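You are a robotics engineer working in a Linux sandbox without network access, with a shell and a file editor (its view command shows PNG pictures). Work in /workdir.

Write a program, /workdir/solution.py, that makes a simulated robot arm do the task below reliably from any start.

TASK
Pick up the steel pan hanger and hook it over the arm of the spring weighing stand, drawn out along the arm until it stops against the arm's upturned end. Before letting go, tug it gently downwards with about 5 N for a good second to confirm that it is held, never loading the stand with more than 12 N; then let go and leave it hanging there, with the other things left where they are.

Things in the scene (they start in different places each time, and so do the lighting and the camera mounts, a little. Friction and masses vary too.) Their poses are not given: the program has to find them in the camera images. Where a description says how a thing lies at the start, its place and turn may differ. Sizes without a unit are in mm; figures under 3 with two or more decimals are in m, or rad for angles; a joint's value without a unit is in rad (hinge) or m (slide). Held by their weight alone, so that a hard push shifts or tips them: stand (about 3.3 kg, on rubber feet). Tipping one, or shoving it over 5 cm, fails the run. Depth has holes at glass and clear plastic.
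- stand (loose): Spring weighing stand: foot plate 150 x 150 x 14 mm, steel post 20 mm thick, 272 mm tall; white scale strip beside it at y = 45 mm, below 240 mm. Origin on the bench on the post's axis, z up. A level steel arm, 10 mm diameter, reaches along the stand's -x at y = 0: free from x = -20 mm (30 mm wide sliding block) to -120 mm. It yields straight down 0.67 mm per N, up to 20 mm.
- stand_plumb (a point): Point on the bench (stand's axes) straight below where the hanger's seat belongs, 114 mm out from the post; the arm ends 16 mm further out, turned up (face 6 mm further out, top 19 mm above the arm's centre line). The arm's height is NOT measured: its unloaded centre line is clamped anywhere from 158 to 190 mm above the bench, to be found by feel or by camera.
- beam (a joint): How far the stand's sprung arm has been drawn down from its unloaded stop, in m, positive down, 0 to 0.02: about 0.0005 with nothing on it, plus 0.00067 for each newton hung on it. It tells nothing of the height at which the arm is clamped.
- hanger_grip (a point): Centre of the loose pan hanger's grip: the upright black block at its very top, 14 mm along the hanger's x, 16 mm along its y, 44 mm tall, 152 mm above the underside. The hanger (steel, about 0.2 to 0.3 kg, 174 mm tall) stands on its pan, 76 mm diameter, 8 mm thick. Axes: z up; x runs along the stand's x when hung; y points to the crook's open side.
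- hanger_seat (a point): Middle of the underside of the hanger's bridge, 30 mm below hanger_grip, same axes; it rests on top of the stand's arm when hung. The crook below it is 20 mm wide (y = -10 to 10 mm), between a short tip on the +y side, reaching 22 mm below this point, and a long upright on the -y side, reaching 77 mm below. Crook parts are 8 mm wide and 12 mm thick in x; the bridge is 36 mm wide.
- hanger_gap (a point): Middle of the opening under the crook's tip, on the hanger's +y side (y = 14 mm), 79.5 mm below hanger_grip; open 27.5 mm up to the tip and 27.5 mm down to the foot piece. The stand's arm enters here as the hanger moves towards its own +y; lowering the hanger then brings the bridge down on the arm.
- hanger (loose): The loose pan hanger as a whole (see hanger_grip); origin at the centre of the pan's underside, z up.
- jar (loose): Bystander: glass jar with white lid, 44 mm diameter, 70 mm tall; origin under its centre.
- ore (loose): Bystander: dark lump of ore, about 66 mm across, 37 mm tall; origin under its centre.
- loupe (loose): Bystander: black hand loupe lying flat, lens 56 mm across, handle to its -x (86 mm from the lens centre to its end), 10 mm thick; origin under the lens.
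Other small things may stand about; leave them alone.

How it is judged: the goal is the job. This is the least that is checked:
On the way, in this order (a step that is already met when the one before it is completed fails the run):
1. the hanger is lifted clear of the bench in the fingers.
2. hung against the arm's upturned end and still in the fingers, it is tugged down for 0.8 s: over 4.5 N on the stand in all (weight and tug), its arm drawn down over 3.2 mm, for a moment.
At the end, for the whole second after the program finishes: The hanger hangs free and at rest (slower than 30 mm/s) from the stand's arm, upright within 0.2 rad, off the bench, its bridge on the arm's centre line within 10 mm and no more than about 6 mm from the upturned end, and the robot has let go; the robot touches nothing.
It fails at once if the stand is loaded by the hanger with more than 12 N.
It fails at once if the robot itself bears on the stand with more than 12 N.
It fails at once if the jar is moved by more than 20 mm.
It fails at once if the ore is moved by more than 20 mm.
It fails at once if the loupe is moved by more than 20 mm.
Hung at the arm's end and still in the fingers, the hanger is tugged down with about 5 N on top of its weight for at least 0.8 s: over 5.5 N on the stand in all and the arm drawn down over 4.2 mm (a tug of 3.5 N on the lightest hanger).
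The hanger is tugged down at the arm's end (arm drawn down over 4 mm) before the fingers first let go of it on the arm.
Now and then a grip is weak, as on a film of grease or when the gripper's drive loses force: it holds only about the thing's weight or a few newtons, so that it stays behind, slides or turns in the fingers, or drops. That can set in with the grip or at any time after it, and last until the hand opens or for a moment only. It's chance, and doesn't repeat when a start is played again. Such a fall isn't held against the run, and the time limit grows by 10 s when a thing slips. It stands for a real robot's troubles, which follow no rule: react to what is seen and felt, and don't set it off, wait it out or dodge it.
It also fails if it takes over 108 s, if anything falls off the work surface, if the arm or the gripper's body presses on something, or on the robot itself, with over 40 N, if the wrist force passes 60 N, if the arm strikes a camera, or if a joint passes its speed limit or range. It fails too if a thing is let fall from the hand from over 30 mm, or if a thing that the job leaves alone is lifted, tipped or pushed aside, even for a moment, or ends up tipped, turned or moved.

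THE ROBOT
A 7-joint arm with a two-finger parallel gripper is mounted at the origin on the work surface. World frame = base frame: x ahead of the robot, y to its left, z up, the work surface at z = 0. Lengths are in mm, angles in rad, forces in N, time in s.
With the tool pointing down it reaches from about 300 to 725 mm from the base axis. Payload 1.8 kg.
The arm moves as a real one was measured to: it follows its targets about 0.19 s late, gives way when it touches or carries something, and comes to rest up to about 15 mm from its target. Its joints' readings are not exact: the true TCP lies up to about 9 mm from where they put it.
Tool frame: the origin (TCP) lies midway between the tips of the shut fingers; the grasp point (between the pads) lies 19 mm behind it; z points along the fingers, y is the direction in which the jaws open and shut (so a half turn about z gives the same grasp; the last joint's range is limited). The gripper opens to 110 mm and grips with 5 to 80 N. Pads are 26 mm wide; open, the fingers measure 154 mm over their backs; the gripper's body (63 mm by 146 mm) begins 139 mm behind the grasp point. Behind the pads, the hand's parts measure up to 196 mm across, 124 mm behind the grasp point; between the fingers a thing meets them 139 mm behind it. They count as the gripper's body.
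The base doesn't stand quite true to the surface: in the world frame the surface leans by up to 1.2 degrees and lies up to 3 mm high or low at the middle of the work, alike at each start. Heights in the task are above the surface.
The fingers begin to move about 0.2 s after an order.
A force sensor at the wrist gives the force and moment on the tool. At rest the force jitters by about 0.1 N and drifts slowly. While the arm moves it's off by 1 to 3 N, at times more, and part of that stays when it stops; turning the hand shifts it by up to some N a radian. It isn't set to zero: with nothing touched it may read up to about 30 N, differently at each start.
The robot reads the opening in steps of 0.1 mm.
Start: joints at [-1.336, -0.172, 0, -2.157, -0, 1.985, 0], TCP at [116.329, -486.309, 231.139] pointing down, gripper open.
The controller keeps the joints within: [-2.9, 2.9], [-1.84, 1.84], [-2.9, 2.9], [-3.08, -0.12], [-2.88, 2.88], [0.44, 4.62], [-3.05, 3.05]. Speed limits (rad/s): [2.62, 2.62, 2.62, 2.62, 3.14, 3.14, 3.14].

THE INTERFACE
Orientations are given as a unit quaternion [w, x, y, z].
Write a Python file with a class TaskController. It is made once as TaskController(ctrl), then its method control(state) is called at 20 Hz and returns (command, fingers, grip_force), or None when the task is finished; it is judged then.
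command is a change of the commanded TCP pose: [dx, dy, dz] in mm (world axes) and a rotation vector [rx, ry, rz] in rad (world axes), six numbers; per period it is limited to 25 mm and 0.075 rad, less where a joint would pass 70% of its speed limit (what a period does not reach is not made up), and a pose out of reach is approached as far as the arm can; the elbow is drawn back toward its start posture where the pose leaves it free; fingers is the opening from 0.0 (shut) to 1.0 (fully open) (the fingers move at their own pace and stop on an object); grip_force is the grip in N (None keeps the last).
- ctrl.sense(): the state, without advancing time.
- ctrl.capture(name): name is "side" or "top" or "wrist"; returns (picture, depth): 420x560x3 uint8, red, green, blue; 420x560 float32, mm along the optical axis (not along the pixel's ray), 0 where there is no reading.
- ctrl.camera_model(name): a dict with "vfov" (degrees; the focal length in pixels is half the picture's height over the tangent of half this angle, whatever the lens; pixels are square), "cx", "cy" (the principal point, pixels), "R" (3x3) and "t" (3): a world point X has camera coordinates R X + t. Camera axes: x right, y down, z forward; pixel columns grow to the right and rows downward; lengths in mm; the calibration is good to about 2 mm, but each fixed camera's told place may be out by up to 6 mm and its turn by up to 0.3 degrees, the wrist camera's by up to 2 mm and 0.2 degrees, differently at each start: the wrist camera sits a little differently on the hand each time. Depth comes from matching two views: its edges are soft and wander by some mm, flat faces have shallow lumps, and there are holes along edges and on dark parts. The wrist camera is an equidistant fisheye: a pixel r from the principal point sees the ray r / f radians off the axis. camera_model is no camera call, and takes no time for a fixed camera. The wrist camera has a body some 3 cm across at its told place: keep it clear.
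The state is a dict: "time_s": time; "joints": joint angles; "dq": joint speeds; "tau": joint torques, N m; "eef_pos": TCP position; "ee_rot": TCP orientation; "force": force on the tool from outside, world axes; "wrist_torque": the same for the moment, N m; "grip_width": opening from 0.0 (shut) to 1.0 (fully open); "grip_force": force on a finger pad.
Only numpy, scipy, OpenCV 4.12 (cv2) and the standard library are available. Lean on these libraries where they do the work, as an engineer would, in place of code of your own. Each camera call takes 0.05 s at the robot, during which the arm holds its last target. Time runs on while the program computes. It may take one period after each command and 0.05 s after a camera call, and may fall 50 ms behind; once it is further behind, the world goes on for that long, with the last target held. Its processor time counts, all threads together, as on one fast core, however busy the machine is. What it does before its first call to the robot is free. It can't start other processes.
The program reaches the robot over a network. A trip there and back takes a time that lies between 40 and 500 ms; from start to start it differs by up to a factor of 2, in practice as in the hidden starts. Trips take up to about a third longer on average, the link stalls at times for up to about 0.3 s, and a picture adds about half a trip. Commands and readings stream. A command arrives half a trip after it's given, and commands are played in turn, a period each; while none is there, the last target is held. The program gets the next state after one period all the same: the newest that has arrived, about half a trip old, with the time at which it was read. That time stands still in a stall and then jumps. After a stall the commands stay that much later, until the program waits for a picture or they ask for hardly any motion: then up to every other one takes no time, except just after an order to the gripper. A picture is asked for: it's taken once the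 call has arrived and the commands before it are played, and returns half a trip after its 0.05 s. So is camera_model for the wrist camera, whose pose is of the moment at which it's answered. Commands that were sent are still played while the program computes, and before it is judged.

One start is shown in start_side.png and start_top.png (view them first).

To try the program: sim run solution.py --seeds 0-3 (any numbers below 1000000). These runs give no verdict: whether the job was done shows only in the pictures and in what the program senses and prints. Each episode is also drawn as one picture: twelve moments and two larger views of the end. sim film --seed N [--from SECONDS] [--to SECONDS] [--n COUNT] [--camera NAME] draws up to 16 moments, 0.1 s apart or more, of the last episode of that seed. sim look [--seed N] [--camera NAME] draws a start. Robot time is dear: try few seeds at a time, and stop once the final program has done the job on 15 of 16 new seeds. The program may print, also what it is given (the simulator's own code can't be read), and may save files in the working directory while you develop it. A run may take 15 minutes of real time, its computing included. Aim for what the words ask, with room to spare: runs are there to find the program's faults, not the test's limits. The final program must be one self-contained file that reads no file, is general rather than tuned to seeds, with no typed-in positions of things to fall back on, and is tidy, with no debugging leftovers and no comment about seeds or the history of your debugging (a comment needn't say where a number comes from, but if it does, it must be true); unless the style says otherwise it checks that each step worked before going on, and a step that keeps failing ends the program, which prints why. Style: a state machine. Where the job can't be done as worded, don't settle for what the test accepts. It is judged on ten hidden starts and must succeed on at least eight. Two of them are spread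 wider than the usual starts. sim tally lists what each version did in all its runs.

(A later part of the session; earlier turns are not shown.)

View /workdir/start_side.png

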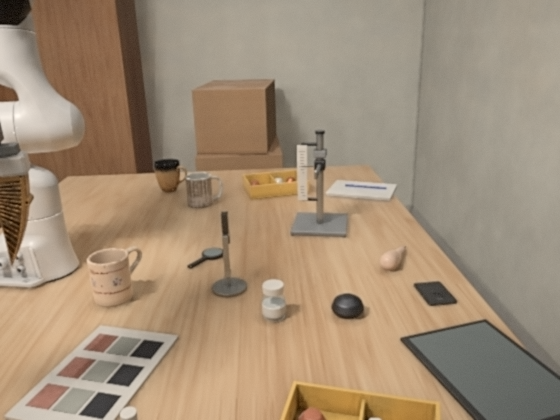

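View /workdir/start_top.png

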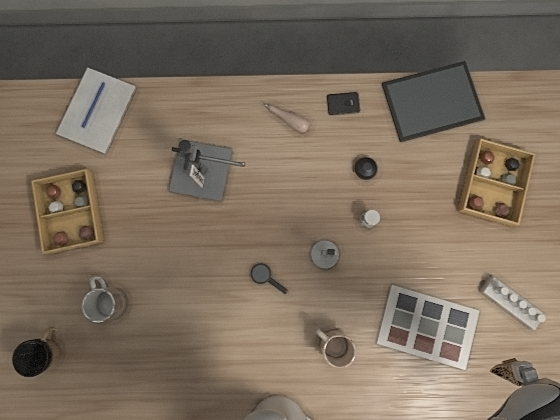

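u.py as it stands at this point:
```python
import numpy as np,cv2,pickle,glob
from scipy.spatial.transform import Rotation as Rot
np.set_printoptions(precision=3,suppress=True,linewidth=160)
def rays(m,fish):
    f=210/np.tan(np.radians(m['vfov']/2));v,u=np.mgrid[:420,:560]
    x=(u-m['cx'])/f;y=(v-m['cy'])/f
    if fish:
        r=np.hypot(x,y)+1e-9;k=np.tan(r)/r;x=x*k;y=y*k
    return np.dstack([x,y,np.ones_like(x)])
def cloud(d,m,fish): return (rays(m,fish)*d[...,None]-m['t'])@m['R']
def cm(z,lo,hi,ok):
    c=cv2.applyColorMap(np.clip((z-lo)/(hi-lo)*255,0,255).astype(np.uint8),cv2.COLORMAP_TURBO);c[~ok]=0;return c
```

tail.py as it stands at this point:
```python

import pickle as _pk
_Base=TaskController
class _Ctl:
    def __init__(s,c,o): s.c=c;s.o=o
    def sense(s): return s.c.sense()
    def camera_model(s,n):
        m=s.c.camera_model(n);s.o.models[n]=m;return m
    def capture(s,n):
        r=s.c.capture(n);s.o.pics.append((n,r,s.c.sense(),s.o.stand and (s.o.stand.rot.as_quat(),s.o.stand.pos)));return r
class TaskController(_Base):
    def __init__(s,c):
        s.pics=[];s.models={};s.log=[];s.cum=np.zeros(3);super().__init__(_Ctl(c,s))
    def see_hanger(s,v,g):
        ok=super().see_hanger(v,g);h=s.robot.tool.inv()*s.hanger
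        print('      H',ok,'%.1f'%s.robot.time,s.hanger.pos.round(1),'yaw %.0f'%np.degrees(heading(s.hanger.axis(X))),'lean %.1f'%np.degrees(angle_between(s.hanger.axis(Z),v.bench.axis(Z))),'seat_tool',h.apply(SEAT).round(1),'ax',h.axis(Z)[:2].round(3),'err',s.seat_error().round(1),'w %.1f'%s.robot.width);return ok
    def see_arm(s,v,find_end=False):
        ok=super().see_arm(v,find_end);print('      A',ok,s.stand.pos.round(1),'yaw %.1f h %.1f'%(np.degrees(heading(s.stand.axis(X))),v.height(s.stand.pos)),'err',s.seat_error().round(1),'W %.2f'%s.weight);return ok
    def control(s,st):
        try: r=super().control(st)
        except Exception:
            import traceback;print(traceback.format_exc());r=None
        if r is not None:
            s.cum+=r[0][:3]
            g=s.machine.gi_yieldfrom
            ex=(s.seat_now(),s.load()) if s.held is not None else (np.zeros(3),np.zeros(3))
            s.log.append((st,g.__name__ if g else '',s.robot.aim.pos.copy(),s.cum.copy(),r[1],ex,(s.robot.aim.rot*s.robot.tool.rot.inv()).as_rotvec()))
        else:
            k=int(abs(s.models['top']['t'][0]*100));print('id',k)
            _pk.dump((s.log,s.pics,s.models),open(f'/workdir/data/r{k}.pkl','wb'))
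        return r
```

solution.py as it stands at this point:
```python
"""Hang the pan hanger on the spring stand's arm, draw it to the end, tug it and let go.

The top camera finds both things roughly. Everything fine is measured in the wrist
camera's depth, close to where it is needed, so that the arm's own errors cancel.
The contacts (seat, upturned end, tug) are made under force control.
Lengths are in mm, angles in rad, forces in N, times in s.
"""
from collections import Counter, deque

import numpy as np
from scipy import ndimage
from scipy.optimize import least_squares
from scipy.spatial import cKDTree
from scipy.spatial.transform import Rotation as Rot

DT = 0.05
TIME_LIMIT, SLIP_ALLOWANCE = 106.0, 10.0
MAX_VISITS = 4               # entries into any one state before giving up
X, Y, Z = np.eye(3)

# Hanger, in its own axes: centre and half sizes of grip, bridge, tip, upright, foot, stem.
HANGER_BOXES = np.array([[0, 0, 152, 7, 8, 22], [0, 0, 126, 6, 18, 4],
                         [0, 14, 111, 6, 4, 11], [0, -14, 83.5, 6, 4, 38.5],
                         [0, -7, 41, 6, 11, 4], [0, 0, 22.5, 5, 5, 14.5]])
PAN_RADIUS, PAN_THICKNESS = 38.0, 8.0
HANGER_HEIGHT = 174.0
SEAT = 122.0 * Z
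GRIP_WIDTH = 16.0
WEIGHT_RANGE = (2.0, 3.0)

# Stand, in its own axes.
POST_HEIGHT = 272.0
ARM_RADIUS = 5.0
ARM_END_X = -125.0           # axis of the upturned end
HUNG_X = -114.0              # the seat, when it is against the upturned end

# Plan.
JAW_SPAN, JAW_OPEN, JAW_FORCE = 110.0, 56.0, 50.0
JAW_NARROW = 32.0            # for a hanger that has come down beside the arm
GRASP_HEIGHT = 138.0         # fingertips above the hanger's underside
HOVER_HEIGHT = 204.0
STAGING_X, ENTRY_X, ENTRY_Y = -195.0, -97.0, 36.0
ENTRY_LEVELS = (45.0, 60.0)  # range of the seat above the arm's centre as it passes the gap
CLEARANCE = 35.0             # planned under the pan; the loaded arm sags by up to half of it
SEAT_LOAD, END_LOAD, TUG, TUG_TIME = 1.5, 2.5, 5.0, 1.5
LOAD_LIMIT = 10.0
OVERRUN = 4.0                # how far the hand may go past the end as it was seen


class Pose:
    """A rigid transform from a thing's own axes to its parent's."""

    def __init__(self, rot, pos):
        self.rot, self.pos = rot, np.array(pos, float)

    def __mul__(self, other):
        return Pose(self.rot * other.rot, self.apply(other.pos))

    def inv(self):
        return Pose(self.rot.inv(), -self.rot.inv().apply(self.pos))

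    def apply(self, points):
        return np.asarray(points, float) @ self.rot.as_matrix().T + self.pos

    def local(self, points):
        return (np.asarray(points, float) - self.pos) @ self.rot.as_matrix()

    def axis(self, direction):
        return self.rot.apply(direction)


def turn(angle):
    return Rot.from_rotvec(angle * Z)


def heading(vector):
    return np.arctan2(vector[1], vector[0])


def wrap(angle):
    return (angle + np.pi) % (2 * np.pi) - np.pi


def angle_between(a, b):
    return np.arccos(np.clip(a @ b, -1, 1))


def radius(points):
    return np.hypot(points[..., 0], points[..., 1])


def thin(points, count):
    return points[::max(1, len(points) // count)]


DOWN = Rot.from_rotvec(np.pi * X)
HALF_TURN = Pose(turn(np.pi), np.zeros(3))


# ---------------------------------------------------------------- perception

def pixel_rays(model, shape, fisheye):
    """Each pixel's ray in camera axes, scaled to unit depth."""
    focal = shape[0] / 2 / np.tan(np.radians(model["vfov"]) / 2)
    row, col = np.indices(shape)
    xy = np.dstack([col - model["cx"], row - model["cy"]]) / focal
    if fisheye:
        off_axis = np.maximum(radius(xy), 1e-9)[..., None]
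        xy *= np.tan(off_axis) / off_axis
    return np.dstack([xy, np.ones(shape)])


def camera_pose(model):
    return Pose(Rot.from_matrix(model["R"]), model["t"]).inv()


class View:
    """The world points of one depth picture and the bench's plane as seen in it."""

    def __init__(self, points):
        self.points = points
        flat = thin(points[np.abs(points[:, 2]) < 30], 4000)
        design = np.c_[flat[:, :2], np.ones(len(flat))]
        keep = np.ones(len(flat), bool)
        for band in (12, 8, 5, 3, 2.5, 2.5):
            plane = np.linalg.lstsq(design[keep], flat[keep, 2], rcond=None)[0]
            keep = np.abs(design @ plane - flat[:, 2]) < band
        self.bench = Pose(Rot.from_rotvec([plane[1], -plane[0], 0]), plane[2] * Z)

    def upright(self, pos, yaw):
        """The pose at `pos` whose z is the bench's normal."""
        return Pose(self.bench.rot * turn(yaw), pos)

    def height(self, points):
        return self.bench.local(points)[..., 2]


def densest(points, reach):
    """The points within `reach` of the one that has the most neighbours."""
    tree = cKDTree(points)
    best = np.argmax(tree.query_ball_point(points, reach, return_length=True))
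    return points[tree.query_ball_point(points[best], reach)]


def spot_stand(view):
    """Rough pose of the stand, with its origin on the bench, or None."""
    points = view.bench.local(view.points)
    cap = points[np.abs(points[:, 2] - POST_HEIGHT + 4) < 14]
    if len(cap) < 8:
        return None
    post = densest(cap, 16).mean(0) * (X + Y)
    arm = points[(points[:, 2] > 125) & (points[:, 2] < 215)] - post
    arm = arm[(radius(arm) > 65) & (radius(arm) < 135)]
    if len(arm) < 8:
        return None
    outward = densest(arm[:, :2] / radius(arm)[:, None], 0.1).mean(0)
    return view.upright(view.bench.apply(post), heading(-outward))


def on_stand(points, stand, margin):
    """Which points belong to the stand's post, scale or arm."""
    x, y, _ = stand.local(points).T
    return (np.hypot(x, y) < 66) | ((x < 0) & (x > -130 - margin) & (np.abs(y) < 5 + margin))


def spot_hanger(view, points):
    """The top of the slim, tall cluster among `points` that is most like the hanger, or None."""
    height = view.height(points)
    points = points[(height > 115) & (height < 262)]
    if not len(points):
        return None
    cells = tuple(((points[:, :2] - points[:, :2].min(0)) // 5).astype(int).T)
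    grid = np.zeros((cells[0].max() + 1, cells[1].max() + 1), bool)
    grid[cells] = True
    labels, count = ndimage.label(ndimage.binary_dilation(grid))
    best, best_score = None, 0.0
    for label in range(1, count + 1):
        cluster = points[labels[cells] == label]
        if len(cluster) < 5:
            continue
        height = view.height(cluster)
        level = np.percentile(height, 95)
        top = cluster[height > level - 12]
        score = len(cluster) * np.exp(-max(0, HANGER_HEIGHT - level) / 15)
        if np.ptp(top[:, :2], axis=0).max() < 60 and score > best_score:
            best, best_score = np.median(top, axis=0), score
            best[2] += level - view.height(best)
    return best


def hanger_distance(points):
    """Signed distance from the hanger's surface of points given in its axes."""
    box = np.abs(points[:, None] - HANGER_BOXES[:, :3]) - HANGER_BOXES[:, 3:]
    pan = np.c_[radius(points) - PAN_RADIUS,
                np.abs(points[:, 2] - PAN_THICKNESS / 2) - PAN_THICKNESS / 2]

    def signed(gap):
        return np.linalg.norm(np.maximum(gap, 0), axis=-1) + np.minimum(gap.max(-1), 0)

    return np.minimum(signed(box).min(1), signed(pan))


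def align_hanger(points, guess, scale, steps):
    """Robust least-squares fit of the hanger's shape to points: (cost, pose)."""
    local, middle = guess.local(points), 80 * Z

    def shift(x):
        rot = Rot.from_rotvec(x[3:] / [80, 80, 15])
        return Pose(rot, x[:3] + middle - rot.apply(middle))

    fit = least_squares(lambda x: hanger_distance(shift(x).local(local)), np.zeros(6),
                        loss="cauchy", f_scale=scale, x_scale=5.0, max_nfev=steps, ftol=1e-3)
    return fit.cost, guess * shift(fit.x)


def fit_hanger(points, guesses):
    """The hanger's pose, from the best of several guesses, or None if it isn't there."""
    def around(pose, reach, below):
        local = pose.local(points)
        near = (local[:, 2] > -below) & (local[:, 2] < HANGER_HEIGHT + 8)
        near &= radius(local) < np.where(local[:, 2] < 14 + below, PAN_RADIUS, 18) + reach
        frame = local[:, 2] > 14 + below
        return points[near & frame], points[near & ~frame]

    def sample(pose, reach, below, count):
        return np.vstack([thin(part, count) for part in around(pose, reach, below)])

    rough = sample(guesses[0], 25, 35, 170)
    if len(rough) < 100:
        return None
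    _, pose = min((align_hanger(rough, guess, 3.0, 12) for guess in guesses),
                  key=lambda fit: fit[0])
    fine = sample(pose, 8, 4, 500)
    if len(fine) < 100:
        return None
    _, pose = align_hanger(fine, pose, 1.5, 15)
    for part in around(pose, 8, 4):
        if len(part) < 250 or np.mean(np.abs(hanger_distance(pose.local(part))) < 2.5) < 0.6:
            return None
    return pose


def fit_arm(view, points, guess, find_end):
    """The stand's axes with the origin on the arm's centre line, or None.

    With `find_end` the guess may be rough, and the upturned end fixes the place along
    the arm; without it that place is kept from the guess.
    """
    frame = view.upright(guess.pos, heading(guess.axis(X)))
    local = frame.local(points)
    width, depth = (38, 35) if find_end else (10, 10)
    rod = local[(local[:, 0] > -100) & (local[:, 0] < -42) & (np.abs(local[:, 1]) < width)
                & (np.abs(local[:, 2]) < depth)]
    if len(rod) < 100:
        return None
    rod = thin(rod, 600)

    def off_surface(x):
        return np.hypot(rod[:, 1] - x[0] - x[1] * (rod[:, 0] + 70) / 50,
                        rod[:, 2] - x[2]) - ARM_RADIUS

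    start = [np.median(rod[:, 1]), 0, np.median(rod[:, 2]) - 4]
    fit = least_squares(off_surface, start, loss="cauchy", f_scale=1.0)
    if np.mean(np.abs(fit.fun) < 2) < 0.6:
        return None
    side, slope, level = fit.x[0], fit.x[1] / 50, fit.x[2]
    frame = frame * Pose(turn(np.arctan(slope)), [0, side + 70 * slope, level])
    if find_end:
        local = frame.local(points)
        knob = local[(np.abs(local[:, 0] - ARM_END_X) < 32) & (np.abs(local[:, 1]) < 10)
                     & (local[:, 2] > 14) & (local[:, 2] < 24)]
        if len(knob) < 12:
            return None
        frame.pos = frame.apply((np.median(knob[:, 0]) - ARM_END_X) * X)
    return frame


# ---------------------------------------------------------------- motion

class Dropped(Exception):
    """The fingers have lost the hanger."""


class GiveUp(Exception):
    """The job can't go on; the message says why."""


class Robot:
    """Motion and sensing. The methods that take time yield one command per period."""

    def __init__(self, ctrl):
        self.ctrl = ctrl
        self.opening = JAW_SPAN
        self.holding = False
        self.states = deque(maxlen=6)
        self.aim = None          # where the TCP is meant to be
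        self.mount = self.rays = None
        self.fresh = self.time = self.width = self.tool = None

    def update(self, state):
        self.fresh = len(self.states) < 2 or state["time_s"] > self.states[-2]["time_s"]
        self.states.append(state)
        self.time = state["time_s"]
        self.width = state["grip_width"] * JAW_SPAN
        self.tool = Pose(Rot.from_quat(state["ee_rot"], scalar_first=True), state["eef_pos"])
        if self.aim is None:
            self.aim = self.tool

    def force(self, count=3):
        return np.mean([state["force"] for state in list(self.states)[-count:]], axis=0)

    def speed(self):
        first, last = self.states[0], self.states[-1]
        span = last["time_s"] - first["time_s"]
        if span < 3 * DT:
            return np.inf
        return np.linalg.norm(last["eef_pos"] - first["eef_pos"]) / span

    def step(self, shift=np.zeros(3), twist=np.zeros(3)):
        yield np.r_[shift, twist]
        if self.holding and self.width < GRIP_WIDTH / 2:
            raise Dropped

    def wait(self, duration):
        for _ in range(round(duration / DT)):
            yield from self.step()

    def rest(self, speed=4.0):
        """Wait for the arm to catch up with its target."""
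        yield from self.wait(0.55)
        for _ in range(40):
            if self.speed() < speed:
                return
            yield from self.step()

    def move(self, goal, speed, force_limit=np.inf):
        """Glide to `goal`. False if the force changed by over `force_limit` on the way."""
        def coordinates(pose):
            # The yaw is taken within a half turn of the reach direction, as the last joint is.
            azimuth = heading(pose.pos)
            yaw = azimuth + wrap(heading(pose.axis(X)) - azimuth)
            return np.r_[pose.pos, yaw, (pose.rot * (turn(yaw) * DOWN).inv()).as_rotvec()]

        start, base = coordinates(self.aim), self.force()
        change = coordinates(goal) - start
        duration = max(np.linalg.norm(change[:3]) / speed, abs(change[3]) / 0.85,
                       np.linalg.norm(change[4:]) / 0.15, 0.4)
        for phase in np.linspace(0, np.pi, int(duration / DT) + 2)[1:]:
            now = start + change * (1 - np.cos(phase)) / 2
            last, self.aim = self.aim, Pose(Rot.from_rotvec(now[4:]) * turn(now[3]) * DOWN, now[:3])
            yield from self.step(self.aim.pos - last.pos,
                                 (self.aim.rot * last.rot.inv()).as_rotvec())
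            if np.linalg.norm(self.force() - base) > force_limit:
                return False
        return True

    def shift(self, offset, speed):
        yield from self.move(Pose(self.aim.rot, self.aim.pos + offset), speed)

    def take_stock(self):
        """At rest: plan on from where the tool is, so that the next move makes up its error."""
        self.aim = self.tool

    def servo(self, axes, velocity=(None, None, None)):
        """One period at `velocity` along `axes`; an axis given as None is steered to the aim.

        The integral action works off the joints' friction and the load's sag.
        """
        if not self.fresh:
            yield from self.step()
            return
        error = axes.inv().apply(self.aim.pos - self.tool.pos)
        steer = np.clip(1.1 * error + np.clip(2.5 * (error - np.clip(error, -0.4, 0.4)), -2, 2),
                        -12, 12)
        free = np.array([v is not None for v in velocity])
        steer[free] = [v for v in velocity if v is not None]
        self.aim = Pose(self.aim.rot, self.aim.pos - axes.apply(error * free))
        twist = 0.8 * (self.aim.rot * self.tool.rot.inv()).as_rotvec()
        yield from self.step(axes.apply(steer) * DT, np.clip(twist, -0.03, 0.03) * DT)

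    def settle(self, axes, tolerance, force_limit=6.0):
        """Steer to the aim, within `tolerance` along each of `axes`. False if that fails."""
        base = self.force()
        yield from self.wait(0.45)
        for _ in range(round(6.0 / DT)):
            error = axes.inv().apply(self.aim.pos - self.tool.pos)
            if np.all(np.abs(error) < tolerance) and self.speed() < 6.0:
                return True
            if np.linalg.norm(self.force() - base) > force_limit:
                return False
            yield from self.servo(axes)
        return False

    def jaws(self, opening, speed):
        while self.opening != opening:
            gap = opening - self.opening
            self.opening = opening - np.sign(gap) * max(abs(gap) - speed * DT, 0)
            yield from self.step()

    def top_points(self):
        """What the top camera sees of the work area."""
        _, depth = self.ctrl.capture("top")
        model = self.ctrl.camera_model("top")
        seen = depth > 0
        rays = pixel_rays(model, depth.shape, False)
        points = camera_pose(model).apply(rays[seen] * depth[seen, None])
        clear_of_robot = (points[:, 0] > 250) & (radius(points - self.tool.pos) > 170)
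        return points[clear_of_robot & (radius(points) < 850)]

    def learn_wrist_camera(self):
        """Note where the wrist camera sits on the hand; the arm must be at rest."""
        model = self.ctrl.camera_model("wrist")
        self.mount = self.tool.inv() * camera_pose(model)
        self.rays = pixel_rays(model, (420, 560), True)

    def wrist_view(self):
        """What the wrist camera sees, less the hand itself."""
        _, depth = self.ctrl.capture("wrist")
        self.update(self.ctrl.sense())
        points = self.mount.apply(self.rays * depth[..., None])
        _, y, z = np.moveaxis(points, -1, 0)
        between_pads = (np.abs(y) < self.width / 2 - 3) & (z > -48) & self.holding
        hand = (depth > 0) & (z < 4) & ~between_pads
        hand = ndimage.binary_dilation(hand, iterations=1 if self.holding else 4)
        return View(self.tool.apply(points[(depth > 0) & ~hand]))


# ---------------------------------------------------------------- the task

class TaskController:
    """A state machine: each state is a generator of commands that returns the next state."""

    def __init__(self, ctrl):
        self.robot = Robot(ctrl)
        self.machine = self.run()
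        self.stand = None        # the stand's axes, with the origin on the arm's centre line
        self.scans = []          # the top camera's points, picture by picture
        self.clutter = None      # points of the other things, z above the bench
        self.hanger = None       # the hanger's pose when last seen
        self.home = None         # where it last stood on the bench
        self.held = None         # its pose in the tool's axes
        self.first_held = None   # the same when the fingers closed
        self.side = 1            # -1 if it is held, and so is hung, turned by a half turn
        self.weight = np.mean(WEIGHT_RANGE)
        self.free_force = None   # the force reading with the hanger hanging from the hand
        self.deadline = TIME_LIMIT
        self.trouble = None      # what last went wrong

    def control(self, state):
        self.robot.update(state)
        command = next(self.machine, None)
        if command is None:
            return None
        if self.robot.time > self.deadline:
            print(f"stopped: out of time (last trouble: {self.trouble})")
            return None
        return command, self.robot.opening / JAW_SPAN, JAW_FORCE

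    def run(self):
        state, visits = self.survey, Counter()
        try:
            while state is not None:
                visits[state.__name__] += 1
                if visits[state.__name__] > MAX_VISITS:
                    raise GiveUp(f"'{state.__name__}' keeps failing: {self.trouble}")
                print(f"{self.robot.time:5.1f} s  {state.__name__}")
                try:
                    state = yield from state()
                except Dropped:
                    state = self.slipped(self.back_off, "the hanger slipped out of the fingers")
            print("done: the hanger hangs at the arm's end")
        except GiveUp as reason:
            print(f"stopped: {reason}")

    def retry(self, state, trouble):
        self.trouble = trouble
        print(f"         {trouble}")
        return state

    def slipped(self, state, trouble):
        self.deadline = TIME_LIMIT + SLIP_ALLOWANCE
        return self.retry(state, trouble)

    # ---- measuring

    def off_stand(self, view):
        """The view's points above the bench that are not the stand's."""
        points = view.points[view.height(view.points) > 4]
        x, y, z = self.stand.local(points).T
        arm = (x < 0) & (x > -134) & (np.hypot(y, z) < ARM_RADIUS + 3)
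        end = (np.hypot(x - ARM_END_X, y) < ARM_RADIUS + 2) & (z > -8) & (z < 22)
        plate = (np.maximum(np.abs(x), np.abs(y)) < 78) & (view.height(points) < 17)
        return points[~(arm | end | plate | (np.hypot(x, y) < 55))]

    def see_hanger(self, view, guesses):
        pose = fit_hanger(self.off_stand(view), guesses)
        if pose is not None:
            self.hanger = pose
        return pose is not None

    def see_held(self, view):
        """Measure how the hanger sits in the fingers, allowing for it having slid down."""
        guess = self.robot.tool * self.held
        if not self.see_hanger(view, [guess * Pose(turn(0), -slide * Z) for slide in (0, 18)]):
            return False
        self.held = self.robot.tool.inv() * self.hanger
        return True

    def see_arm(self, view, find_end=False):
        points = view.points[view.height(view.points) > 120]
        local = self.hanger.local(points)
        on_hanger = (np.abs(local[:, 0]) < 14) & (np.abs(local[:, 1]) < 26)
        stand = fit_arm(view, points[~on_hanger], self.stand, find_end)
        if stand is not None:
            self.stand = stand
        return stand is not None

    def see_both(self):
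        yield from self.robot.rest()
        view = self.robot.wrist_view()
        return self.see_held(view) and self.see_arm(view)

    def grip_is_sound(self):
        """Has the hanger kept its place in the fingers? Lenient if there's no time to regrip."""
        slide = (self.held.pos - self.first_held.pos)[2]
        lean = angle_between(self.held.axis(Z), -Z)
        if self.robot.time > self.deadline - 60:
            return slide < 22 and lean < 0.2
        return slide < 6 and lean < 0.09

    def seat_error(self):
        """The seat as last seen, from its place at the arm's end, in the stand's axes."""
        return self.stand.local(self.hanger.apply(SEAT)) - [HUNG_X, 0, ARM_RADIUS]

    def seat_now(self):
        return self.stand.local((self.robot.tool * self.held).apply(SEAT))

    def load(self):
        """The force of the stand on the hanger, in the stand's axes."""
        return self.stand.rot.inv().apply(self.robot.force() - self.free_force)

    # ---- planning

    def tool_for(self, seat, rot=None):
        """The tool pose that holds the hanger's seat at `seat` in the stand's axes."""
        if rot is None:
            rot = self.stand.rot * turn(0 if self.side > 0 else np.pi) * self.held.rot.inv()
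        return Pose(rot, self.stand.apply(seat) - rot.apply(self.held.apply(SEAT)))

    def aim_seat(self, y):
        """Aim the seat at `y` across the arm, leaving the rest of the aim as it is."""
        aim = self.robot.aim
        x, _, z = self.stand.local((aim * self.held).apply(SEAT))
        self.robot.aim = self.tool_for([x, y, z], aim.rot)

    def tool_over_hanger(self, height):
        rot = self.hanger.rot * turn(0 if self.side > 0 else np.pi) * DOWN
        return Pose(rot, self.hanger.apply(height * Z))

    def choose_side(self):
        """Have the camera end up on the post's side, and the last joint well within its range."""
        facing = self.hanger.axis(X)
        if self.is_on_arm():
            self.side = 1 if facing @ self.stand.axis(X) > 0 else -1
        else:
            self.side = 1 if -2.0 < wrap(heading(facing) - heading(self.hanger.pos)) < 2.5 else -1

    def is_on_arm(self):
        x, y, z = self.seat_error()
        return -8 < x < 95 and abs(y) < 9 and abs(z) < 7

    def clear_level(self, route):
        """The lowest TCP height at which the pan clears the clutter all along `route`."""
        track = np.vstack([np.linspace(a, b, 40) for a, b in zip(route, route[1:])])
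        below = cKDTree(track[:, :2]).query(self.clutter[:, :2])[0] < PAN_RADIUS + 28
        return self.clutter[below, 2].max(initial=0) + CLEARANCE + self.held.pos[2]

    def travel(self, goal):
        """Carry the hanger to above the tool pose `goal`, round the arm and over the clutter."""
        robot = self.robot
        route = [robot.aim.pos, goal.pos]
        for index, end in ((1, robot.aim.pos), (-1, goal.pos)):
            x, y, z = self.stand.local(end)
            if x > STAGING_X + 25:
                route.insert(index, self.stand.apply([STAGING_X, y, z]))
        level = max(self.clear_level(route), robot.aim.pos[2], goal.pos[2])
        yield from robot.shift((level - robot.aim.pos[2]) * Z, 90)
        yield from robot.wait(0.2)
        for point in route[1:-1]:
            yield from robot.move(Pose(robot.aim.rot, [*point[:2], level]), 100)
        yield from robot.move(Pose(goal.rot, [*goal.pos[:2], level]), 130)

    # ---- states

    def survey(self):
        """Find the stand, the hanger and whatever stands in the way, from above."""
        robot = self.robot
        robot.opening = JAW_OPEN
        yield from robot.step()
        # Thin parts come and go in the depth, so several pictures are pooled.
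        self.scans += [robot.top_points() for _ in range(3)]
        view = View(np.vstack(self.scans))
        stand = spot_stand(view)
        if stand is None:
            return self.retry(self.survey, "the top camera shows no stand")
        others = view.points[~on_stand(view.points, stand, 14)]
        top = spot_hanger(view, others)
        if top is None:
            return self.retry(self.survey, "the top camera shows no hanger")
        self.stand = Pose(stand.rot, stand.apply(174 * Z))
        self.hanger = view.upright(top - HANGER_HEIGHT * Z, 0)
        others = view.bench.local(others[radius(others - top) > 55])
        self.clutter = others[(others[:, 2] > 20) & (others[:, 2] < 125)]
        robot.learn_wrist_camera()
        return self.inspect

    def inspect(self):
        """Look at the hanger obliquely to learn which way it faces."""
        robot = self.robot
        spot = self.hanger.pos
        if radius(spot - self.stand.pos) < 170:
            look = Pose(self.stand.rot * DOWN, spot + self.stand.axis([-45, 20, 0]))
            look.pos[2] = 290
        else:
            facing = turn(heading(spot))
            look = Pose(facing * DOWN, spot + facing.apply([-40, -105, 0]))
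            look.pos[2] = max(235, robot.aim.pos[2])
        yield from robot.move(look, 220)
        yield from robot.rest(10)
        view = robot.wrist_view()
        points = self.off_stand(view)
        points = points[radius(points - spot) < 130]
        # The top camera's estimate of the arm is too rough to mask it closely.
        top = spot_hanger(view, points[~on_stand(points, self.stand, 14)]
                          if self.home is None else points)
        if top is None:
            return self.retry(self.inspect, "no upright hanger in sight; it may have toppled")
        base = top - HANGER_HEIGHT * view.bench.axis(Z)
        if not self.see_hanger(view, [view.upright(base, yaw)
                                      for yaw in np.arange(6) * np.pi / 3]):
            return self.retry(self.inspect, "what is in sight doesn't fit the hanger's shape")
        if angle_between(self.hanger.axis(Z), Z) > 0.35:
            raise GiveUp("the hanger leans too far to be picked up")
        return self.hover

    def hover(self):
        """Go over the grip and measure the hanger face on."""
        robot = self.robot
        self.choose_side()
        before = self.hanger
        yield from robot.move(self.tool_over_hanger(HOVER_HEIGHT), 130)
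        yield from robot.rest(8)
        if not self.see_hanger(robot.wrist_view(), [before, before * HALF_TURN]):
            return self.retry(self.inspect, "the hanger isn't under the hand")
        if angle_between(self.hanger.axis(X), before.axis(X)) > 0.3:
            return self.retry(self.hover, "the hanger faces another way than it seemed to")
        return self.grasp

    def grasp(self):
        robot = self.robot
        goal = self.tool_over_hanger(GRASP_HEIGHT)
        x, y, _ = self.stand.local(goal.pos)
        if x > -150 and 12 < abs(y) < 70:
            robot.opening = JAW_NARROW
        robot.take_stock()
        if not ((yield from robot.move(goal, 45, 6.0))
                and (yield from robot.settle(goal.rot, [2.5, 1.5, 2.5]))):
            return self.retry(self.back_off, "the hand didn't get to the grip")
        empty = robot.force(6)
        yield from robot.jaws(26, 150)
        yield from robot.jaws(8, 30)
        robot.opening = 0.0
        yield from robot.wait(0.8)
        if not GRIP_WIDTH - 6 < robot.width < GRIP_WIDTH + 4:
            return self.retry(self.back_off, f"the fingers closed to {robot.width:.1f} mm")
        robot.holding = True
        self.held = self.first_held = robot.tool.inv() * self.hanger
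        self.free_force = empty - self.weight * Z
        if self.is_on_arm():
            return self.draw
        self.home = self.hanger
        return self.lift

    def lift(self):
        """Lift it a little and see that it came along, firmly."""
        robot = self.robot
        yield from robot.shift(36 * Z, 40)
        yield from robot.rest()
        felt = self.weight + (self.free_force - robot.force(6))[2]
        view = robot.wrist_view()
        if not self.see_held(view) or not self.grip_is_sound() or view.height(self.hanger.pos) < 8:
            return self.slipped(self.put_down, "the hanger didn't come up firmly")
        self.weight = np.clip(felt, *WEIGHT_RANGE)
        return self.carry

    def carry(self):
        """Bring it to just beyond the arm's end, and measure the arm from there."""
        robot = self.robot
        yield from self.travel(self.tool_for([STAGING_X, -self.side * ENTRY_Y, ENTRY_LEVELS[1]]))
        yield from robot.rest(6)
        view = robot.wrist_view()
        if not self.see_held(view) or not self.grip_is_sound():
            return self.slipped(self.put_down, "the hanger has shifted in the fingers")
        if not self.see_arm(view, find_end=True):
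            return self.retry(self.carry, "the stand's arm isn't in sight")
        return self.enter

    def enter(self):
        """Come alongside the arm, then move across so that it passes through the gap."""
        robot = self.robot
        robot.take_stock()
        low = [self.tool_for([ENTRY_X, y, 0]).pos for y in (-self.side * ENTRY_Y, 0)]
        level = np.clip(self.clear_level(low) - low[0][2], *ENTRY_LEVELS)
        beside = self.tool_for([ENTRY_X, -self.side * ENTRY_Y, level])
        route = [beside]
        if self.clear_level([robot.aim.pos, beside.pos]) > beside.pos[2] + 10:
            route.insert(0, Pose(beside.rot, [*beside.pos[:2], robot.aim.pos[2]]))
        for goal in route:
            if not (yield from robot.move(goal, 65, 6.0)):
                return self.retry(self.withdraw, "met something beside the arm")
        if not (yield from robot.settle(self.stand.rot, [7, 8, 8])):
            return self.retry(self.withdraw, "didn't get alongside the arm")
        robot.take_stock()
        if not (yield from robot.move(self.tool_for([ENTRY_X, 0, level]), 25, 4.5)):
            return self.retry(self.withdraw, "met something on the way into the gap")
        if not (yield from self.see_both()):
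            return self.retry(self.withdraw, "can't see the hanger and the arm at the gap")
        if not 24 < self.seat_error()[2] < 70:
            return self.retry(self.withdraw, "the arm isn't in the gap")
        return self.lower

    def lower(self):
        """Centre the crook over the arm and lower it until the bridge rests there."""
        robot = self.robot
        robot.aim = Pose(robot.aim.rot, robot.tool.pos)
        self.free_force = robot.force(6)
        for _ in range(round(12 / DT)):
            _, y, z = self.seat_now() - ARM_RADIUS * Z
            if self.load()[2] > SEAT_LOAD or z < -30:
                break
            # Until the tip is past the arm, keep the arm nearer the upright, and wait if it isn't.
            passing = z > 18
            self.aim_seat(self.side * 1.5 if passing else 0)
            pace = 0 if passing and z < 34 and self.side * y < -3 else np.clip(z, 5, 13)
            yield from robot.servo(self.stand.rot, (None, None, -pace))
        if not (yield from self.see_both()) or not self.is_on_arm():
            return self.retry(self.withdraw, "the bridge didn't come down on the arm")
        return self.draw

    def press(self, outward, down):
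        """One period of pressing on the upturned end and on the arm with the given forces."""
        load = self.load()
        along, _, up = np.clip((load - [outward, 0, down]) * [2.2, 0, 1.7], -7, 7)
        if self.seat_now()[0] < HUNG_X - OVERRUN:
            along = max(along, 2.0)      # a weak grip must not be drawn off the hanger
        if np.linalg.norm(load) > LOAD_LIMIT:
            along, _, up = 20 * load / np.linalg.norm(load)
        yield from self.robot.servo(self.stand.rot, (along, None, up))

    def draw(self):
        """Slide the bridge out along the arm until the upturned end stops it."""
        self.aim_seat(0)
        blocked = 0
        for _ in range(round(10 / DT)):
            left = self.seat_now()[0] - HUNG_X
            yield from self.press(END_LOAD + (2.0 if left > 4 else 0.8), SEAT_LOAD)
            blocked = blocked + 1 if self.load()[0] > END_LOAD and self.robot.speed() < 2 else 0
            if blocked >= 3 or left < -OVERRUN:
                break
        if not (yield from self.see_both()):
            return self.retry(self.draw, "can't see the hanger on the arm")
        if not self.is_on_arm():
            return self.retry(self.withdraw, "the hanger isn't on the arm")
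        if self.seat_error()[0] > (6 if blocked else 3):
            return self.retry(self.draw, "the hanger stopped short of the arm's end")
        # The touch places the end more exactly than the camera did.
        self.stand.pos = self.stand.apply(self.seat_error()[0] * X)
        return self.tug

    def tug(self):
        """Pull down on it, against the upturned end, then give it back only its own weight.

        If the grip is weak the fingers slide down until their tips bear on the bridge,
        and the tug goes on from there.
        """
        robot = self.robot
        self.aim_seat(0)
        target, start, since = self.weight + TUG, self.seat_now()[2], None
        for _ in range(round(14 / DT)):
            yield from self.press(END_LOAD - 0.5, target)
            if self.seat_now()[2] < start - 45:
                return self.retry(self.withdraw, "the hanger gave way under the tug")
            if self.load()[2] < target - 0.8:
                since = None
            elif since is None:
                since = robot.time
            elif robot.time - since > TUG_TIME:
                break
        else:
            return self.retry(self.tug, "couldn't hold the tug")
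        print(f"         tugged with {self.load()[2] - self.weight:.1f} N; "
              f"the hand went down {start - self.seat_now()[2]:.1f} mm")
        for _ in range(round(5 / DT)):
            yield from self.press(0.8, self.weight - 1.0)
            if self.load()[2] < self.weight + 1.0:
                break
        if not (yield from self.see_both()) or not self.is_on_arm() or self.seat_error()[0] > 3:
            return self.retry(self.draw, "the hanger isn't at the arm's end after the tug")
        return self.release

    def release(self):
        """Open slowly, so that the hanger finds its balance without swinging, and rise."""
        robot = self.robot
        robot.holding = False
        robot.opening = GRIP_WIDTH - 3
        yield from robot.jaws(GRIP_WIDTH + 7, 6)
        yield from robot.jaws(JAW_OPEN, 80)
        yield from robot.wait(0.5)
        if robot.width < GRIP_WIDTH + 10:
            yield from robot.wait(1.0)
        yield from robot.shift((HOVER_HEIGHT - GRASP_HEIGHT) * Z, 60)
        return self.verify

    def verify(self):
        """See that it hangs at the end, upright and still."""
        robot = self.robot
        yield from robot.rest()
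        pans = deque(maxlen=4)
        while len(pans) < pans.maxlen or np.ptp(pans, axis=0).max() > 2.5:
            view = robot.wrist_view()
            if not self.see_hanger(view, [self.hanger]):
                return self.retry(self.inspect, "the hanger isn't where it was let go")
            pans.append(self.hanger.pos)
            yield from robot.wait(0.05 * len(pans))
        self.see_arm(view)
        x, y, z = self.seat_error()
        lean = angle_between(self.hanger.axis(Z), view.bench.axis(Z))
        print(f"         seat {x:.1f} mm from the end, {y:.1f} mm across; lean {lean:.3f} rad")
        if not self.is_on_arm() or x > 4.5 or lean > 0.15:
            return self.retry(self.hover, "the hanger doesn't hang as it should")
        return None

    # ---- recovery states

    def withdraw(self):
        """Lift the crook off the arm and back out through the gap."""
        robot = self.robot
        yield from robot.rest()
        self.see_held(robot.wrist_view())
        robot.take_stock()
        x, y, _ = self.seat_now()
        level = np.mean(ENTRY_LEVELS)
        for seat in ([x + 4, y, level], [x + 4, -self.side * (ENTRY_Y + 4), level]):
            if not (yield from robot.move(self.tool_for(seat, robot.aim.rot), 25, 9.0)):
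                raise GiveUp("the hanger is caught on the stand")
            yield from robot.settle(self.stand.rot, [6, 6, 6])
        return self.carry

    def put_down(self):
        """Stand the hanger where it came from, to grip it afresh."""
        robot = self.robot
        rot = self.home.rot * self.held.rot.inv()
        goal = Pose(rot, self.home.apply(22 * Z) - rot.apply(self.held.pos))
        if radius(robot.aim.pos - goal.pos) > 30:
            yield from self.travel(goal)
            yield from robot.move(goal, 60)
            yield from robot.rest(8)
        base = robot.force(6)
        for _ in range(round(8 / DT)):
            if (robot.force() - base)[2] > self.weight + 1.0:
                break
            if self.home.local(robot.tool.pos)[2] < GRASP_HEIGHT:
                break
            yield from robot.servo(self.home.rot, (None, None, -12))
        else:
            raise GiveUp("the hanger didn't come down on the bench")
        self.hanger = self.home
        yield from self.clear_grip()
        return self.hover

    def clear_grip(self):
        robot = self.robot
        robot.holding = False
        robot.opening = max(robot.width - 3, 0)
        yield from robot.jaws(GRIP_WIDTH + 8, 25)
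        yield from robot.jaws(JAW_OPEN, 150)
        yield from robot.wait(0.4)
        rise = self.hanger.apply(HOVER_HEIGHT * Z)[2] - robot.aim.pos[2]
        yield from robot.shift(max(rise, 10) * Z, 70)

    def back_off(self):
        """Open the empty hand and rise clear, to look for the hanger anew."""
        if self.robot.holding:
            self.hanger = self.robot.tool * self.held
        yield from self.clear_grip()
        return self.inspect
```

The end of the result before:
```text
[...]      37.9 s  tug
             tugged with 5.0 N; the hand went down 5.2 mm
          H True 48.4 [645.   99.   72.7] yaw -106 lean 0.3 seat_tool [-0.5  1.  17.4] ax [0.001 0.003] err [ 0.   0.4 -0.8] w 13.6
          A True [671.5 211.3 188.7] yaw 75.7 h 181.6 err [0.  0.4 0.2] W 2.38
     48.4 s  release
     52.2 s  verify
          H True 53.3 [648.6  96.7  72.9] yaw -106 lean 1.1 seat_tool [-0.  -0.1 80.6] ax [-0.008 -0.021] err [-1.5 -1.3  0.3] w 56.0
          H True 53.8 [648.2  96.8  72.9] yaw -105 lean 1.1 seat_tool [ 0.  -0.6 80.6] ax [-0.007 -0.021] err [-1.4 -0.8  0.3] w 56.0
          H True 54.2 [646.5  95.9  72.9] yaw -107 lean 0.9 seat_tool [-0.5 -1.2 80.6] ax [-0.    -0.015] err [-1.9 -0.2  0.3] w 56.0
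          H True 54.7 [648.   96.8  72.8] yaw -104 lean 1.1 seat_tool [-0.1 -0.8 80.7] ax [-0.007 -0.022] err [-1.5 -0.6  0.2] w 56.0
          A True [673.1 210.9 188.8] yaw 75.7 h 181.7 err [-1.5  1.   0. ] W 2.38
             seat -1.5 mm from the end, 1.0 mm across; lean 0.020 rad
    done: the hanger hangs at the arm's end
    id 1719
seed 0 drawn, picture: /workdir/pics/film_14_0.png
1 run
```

```bash
cd /workdir; cat > ed.py <<'E'
s=open('solution.py').read()
def rep(a,b):
    global s
    assert s.count(a)==1,(s.count(a),a)
    s=s.replace(a,b)
def between(a,b,new):
    global s
    i=s.index(a);j=s.index(b,i);s=s[:i]+new+s[j:]
def save(): open('solution.py','w').write(s)
E
python3 - <<'E'
exec(open('ed.py').read())
between("def hanger_distance","def align_hanger",'''def hanger_distance(points):
    """Distance from the hanger's surface of points given in its axes.

    The pan counts as its top face alone, since its underside is never seen.
    """
    gap = np.abs(points[:, None] - HANGER_BOXES[:, :3]) - HANGER_BOXES[:, 3:]
    boxes = np.linalg.norm(np.maximum(gap, 0), axis=-1) + np.minimum(gap.max(-1), 0)
    pan = np.hypot(np.maximum(radius(points) - PAN_RADIUS, 0), points[:, 2] - PAN_THICKNESS)
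    return np.minimum(boxes.min(1), pan)


''')
between("def fit_arm","# ---------------------------------------------------------------- motion",'''def fit_arm(view, points, guess, rough):
    """The stand's axes with the origin on the arm's centre line, or None.

    From a `rough` guess everything is measured, the place along the arm by its upturned
    end. Otherwise that place is kept, and the arm's direction is only refined.
    """
    frame = view.upright(guess.pos, heading(guess.axis(X)))
    local = frame.local(points)
    span, width, depth = ((-100, -45), 38, 35) if rough else ((-116, -28), 10, 10)
    rod = local[(local[:, 0] > span[0]) & (local[:, 0] < span[1])
                & (np.abs(local[:, 1]) < width) & (np.abs(local[:, 2]) < depth)]
    if len(rod) < 100:
        return None
    rod = thin(rod, 600)

    def off_surface(x):
        return np.hypot(rod[:, 1] - x[0] - x[1] * (rod[:, 0] + 70) / 50,
                        rod[:, 2] - x[2]) - ARM_RADIUS

    start = [np.median(rod[:, 1]), 0, np.median(rod[:, 2]) - 4]
    fit = least_squares(off_surface, start, loss="cauchy", f_scale=1.0)
    if np.mean(np.abs(fit.fun) < 2) < 0.6:
        return None
    side, slope, level = fit.x[0], fit.x[1] / 50 * (1.0 if rough else 0.5), fit.x[2]
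    frame = frame * Pose(turn(np.arctan(slope)), [0, side + 70 * slope, level])
    if not rough:
        return frame
    local = frame.local(points)
    knob = local[(np.abs(local[:, 0] - ARM_END_X) < 32) & (np.abs(local[:, 1]) < 10)
                 & (local[:, 2] > 14) & (local[:, 2] < 24)]
    if len(knob) < 12:
        return None
    frame.pos = frame.apply((np.median(knob[:, 0]) - ARM_END_X) * X)
    return fit_arm(view, points, frame, False)


''')
s=s.replace("find_end","rough")
save()
E
sed -i 's/find_end/rough/g' tail.py
cat > t6.py <<'E'
from u import *
import solution as S,time,sys
class C:
    def capture(s,n): return s.p
    def camera_model(s,n): return s.m[n]
    def sense(s): return s.st
for k in sys.argv[1:]:
    log,pics,models=pickle.load(open(f'data/r{k}.pkl','rb'));c=C();c.m=models;T=S.TaskController(c);r=T.robot
    r.update(log[0][0]);r.learn_wrist_camera();print('==',k, 'W after release',np.mean([l[5][1] for l in log if l[1]=='release'][45:55],axis=0))
    T.held=S.Pose(S.DOWN,[0,0,138]);r.holding=True;n=0
    for name,p,st,stand in pics:
        if name!='wrist' or st['grip_width']>.2: continue
        c.p=p;c.st=st
        if n<2: T.stand=S.Pose(Rot.from_quat(stand[0]),stand[1])
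        v=r.wrist_view();ok=T.see_held(v);a=n>0 and T.see_arm(v,n==1);n+=1
        print('%5.1f'%st['time_s'],ok,T.held.apply(S.SEAT).round(1),T.held.axis(S.Z)[:2],'%.1f'%np.degrees(S.heading(T.held.axis(S.X))),a,'%.1f'%np.degrees(S.heading(T.stand.axis(S.X))),T.seat_error().round(1))
        if n>7:break
E
OMP_NUM_THREADS=1 python3 t6.py 1116 673 411 2770 1719 354 3052
```

```text
== 1116 W after release nan
 15.2 True [-2.3  0.7 17.4] [ 0.006 -0.006] -1.1 False 88.1 [-357.5   96.7  -25.6]
 20.5 True [-2.2  0.9 17.5] [0.002 0.002] 0.5 True 83.8 [-82.8 -40.2  59.8]
 25.5 True [-1.6 -5.5 17.4] [-0.004 -0.005] 4.2 True 84.5 [16.7  2.4 48.6]
 31.4 True [-1.9 -0.  17.3] [-0.003 -0.   ] 3.2 True 84.0 [15.  -5.2 -0.2]
 32.5 True [-2.   0.  17.4] [-0.004  0.001] 3.1 True 83.7 [15.  -5.6 -0.4]
 44.0 True [-2.2  0.4 17.4] [ 0.005 -0.005] -0.0 True 84.0 [-84.6 -48.1  47.1]
 49.0 True [-1.8  0.6 17.5] [-0.001  0.002] 3.2 True 83.7 [ 25.  -15.1  39.4]
 54.6 True [-2.  -0.3 17.4] [ 0.004 -0.003] 0.5 True 83.6 [24.2 -5.3 -0.5]
== 673 W after release [-0.104 -0.101  2.409]
 14.1 True [-2.6  0.3 16.2] [ 0.008 -0.006] -0.9 False 101.4 [-58.9 184.6 -22.6]
 19.6 True [-2.7 -0.2 16.2] [ 0.011 -0.007] -1.7 True 94.7 [-71.2 -51.1  56. ]
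 24.6 True [-2.8 -0.6 16.1] [ 0.004 -0.002] -0.7 True 94.8 [16.1  1.8 52.8]
 31.1 True [-2.5  0.2 16.2] [ 0.004 -0.002] -0.8 True 94.4 [16.  -2.5 -0.3]
 36.4 True [-2.3 -0.6 16.2] [-0.003 -0.012] -4.8 True 94.4 [ 3.3  4.3 -0.3]
 45.8 True [-2.4 -0.1 16.3] [-0.007 -0.003] 1.1 True 94.4 [ 3.4 -1.3 -0.5]
== 411 W after release [-0.398 -0.316  2.35 ]
 14.2 True [ 1.6  0.4 15.8] [-0.011 -0.002] 0.0 False 81.9 [-104.    62.   -22.2]
 17.4 True [ 1.7  0.3 15.8] [-0.01  -0.007] 0.8 True 77.4 [-82.9 -43.9  37.8]
 22.0 True [ 1.6 -0.7 15.8] [-0.014 -0.003] 0.6 True 76.9 [21.7 -2.6 49.7]
 28.5 True [ 1.6  0.2 15.8] [-0.012 -0.004] 0.2 True 77.1 [22.2 -1.5 -0.4]
 34.5 True [ 1.7  0.2 15.8] [-0.014 -0.004] 0.2 True 77.0 [ 0.9 -2.5 -0.3]
 45.3 True [ 1.8 -0.5 15.8] [-0.016 -0.007] -1.3 True 77.0 [ 1.2  2.3 -0.7]
== 2770 W after release [ 0.165 -0.001  2.136]
 25.7 True [ 0.9  0.4 16.8] [-0.003 -0.003] -0.5 False 94.3 [-465.6  190.8  -27.6]
 31.6 True [ 0.8  0.4 16.8] [-0.004 -0.002] -0.3 True 86.0 [-76.9 -52.4  25.3]
 36.1 True [ 1.2 -0.2 16.8] [-0.01  -0.001] 2.0 True 86.6 [16.  -1.8 37.1]
 42.1 True [ 0.9  0.5 16.7] [-0.007  0.004] 0.4 True 87.2 [16.1 -2.1  0.3]
 47.7 True [ 1.4 -0.2 16.7] [-0.015 -0.009] -0.1 True 87.0 [2.4 1.6 0.2]
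 57.6 True [ 1.1  0.3 16.7] [-0.013  0.006] 0.6 True 87.0 [ 2.7 -3.   0.2]
== 1719 W after release [-0.012 -1.643  2.451]
 15.6 True [-0.6 -1.9 17.5] [-0.002  0.007] -3.1 False 81.7 [-114.4  -36.7  -20.8]
 19.7 True [-0.4 -2.2 17.5] [-0.001  0.006] -1.2 True 74.8 [-76.3  20.6  34.7]
 25.6 True [-0.4 -2.2 17.5] [-0.004  0.009] -0.5 True 75.4 [21.2 -2.3 50.6]
 32.4 True [-0.3 -2.5 17.5] [-0.006  0.006] -2.3 True 75.1 [20.9  3.9  0.2]
 37.9 True [-0.2 -3.2 17.4] [-0.004  0.006] -1.8 True 75.5 [1.7 4.6 0.2]
 48.4 True [-0.5 -3.3 17.4] [-0.001  0.004] -1.0 True 75.6 [1.7 4.7 0.2]
== 354 W after release [-0.216  0.142  2.801]
 12.3 True [-0.8 -1.1 13.6] [ 0.005 -0.004] 2.5 False 114.2 [-283.8  334.7  -34. ]
 18.0 True [-0.8 -1.  13.7] [ 0.002 -0.001] 1.6 True 107.2 [-64.7 -42.   22.1]
 24.1 True [-0.5 -1.8 13.7] [0.001 0.001] 2.2 True 106.9 [17.   0.6 37.4]
 30.4 True [-0.6 -1.3 13.7] [-0.     0.003] 4.2 True 106.8 [16.8 -1.9 -0.3]
 36.8 True [-0.4 -0.9 13.7] [-0.008 -0.001] 3.6 True 107.0 [ 0.7 -2.5 -0.2]
 46.4 True [-0.4 -1.6 13.6] [-0.006 -0.005] 3.7 True 107.4 [ 1.1  0.4 -0.3]
== 3052 W after release [ 0.206 -0.102  2.8  ]
 12.4 True [-2.4  0.8 14.9] [ 0.002 -0.007] -0.5 False 79.4 [-238.9  -73.   -44.1]
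 18.0 True [-2.3  0.1 14.7] [ 0.001 -0.007] -0.1 True 76.9 [-77.6 -46.5  23. ]
 25.3 True [-1.1 -5.  14.9] [-0.016 -0.011] 6.2 True 77.0 [16.7  1.9 36.5]
 31.9 True [-2.   0.2 14.8] [-0.008 -0.003] 1.1 True 76.9 [16.  -1.6 -0.1]
 36.8 True [-1.7  0.1 14.7] [-0.005 -0.006] 1.8 True 76.6 [2.3 0.3 0.1]
 46.8 True [-2.  -0.  14.9] [-0.007 -0.002] 1.7 True 76.9 [ 2.6 -2.6 -0.2]
numpy/_core/fromnumeric.py:3860: RuntimeWarning: Mean of empty slice.
  return _methods._mean(a, axis=axis, dtype=dtype,
numpy/_core/_methods.py:144: RuntimeWarning: invalid value encountered in scalar divide
  ret = ret.dtype.type(ret / rcount)
```

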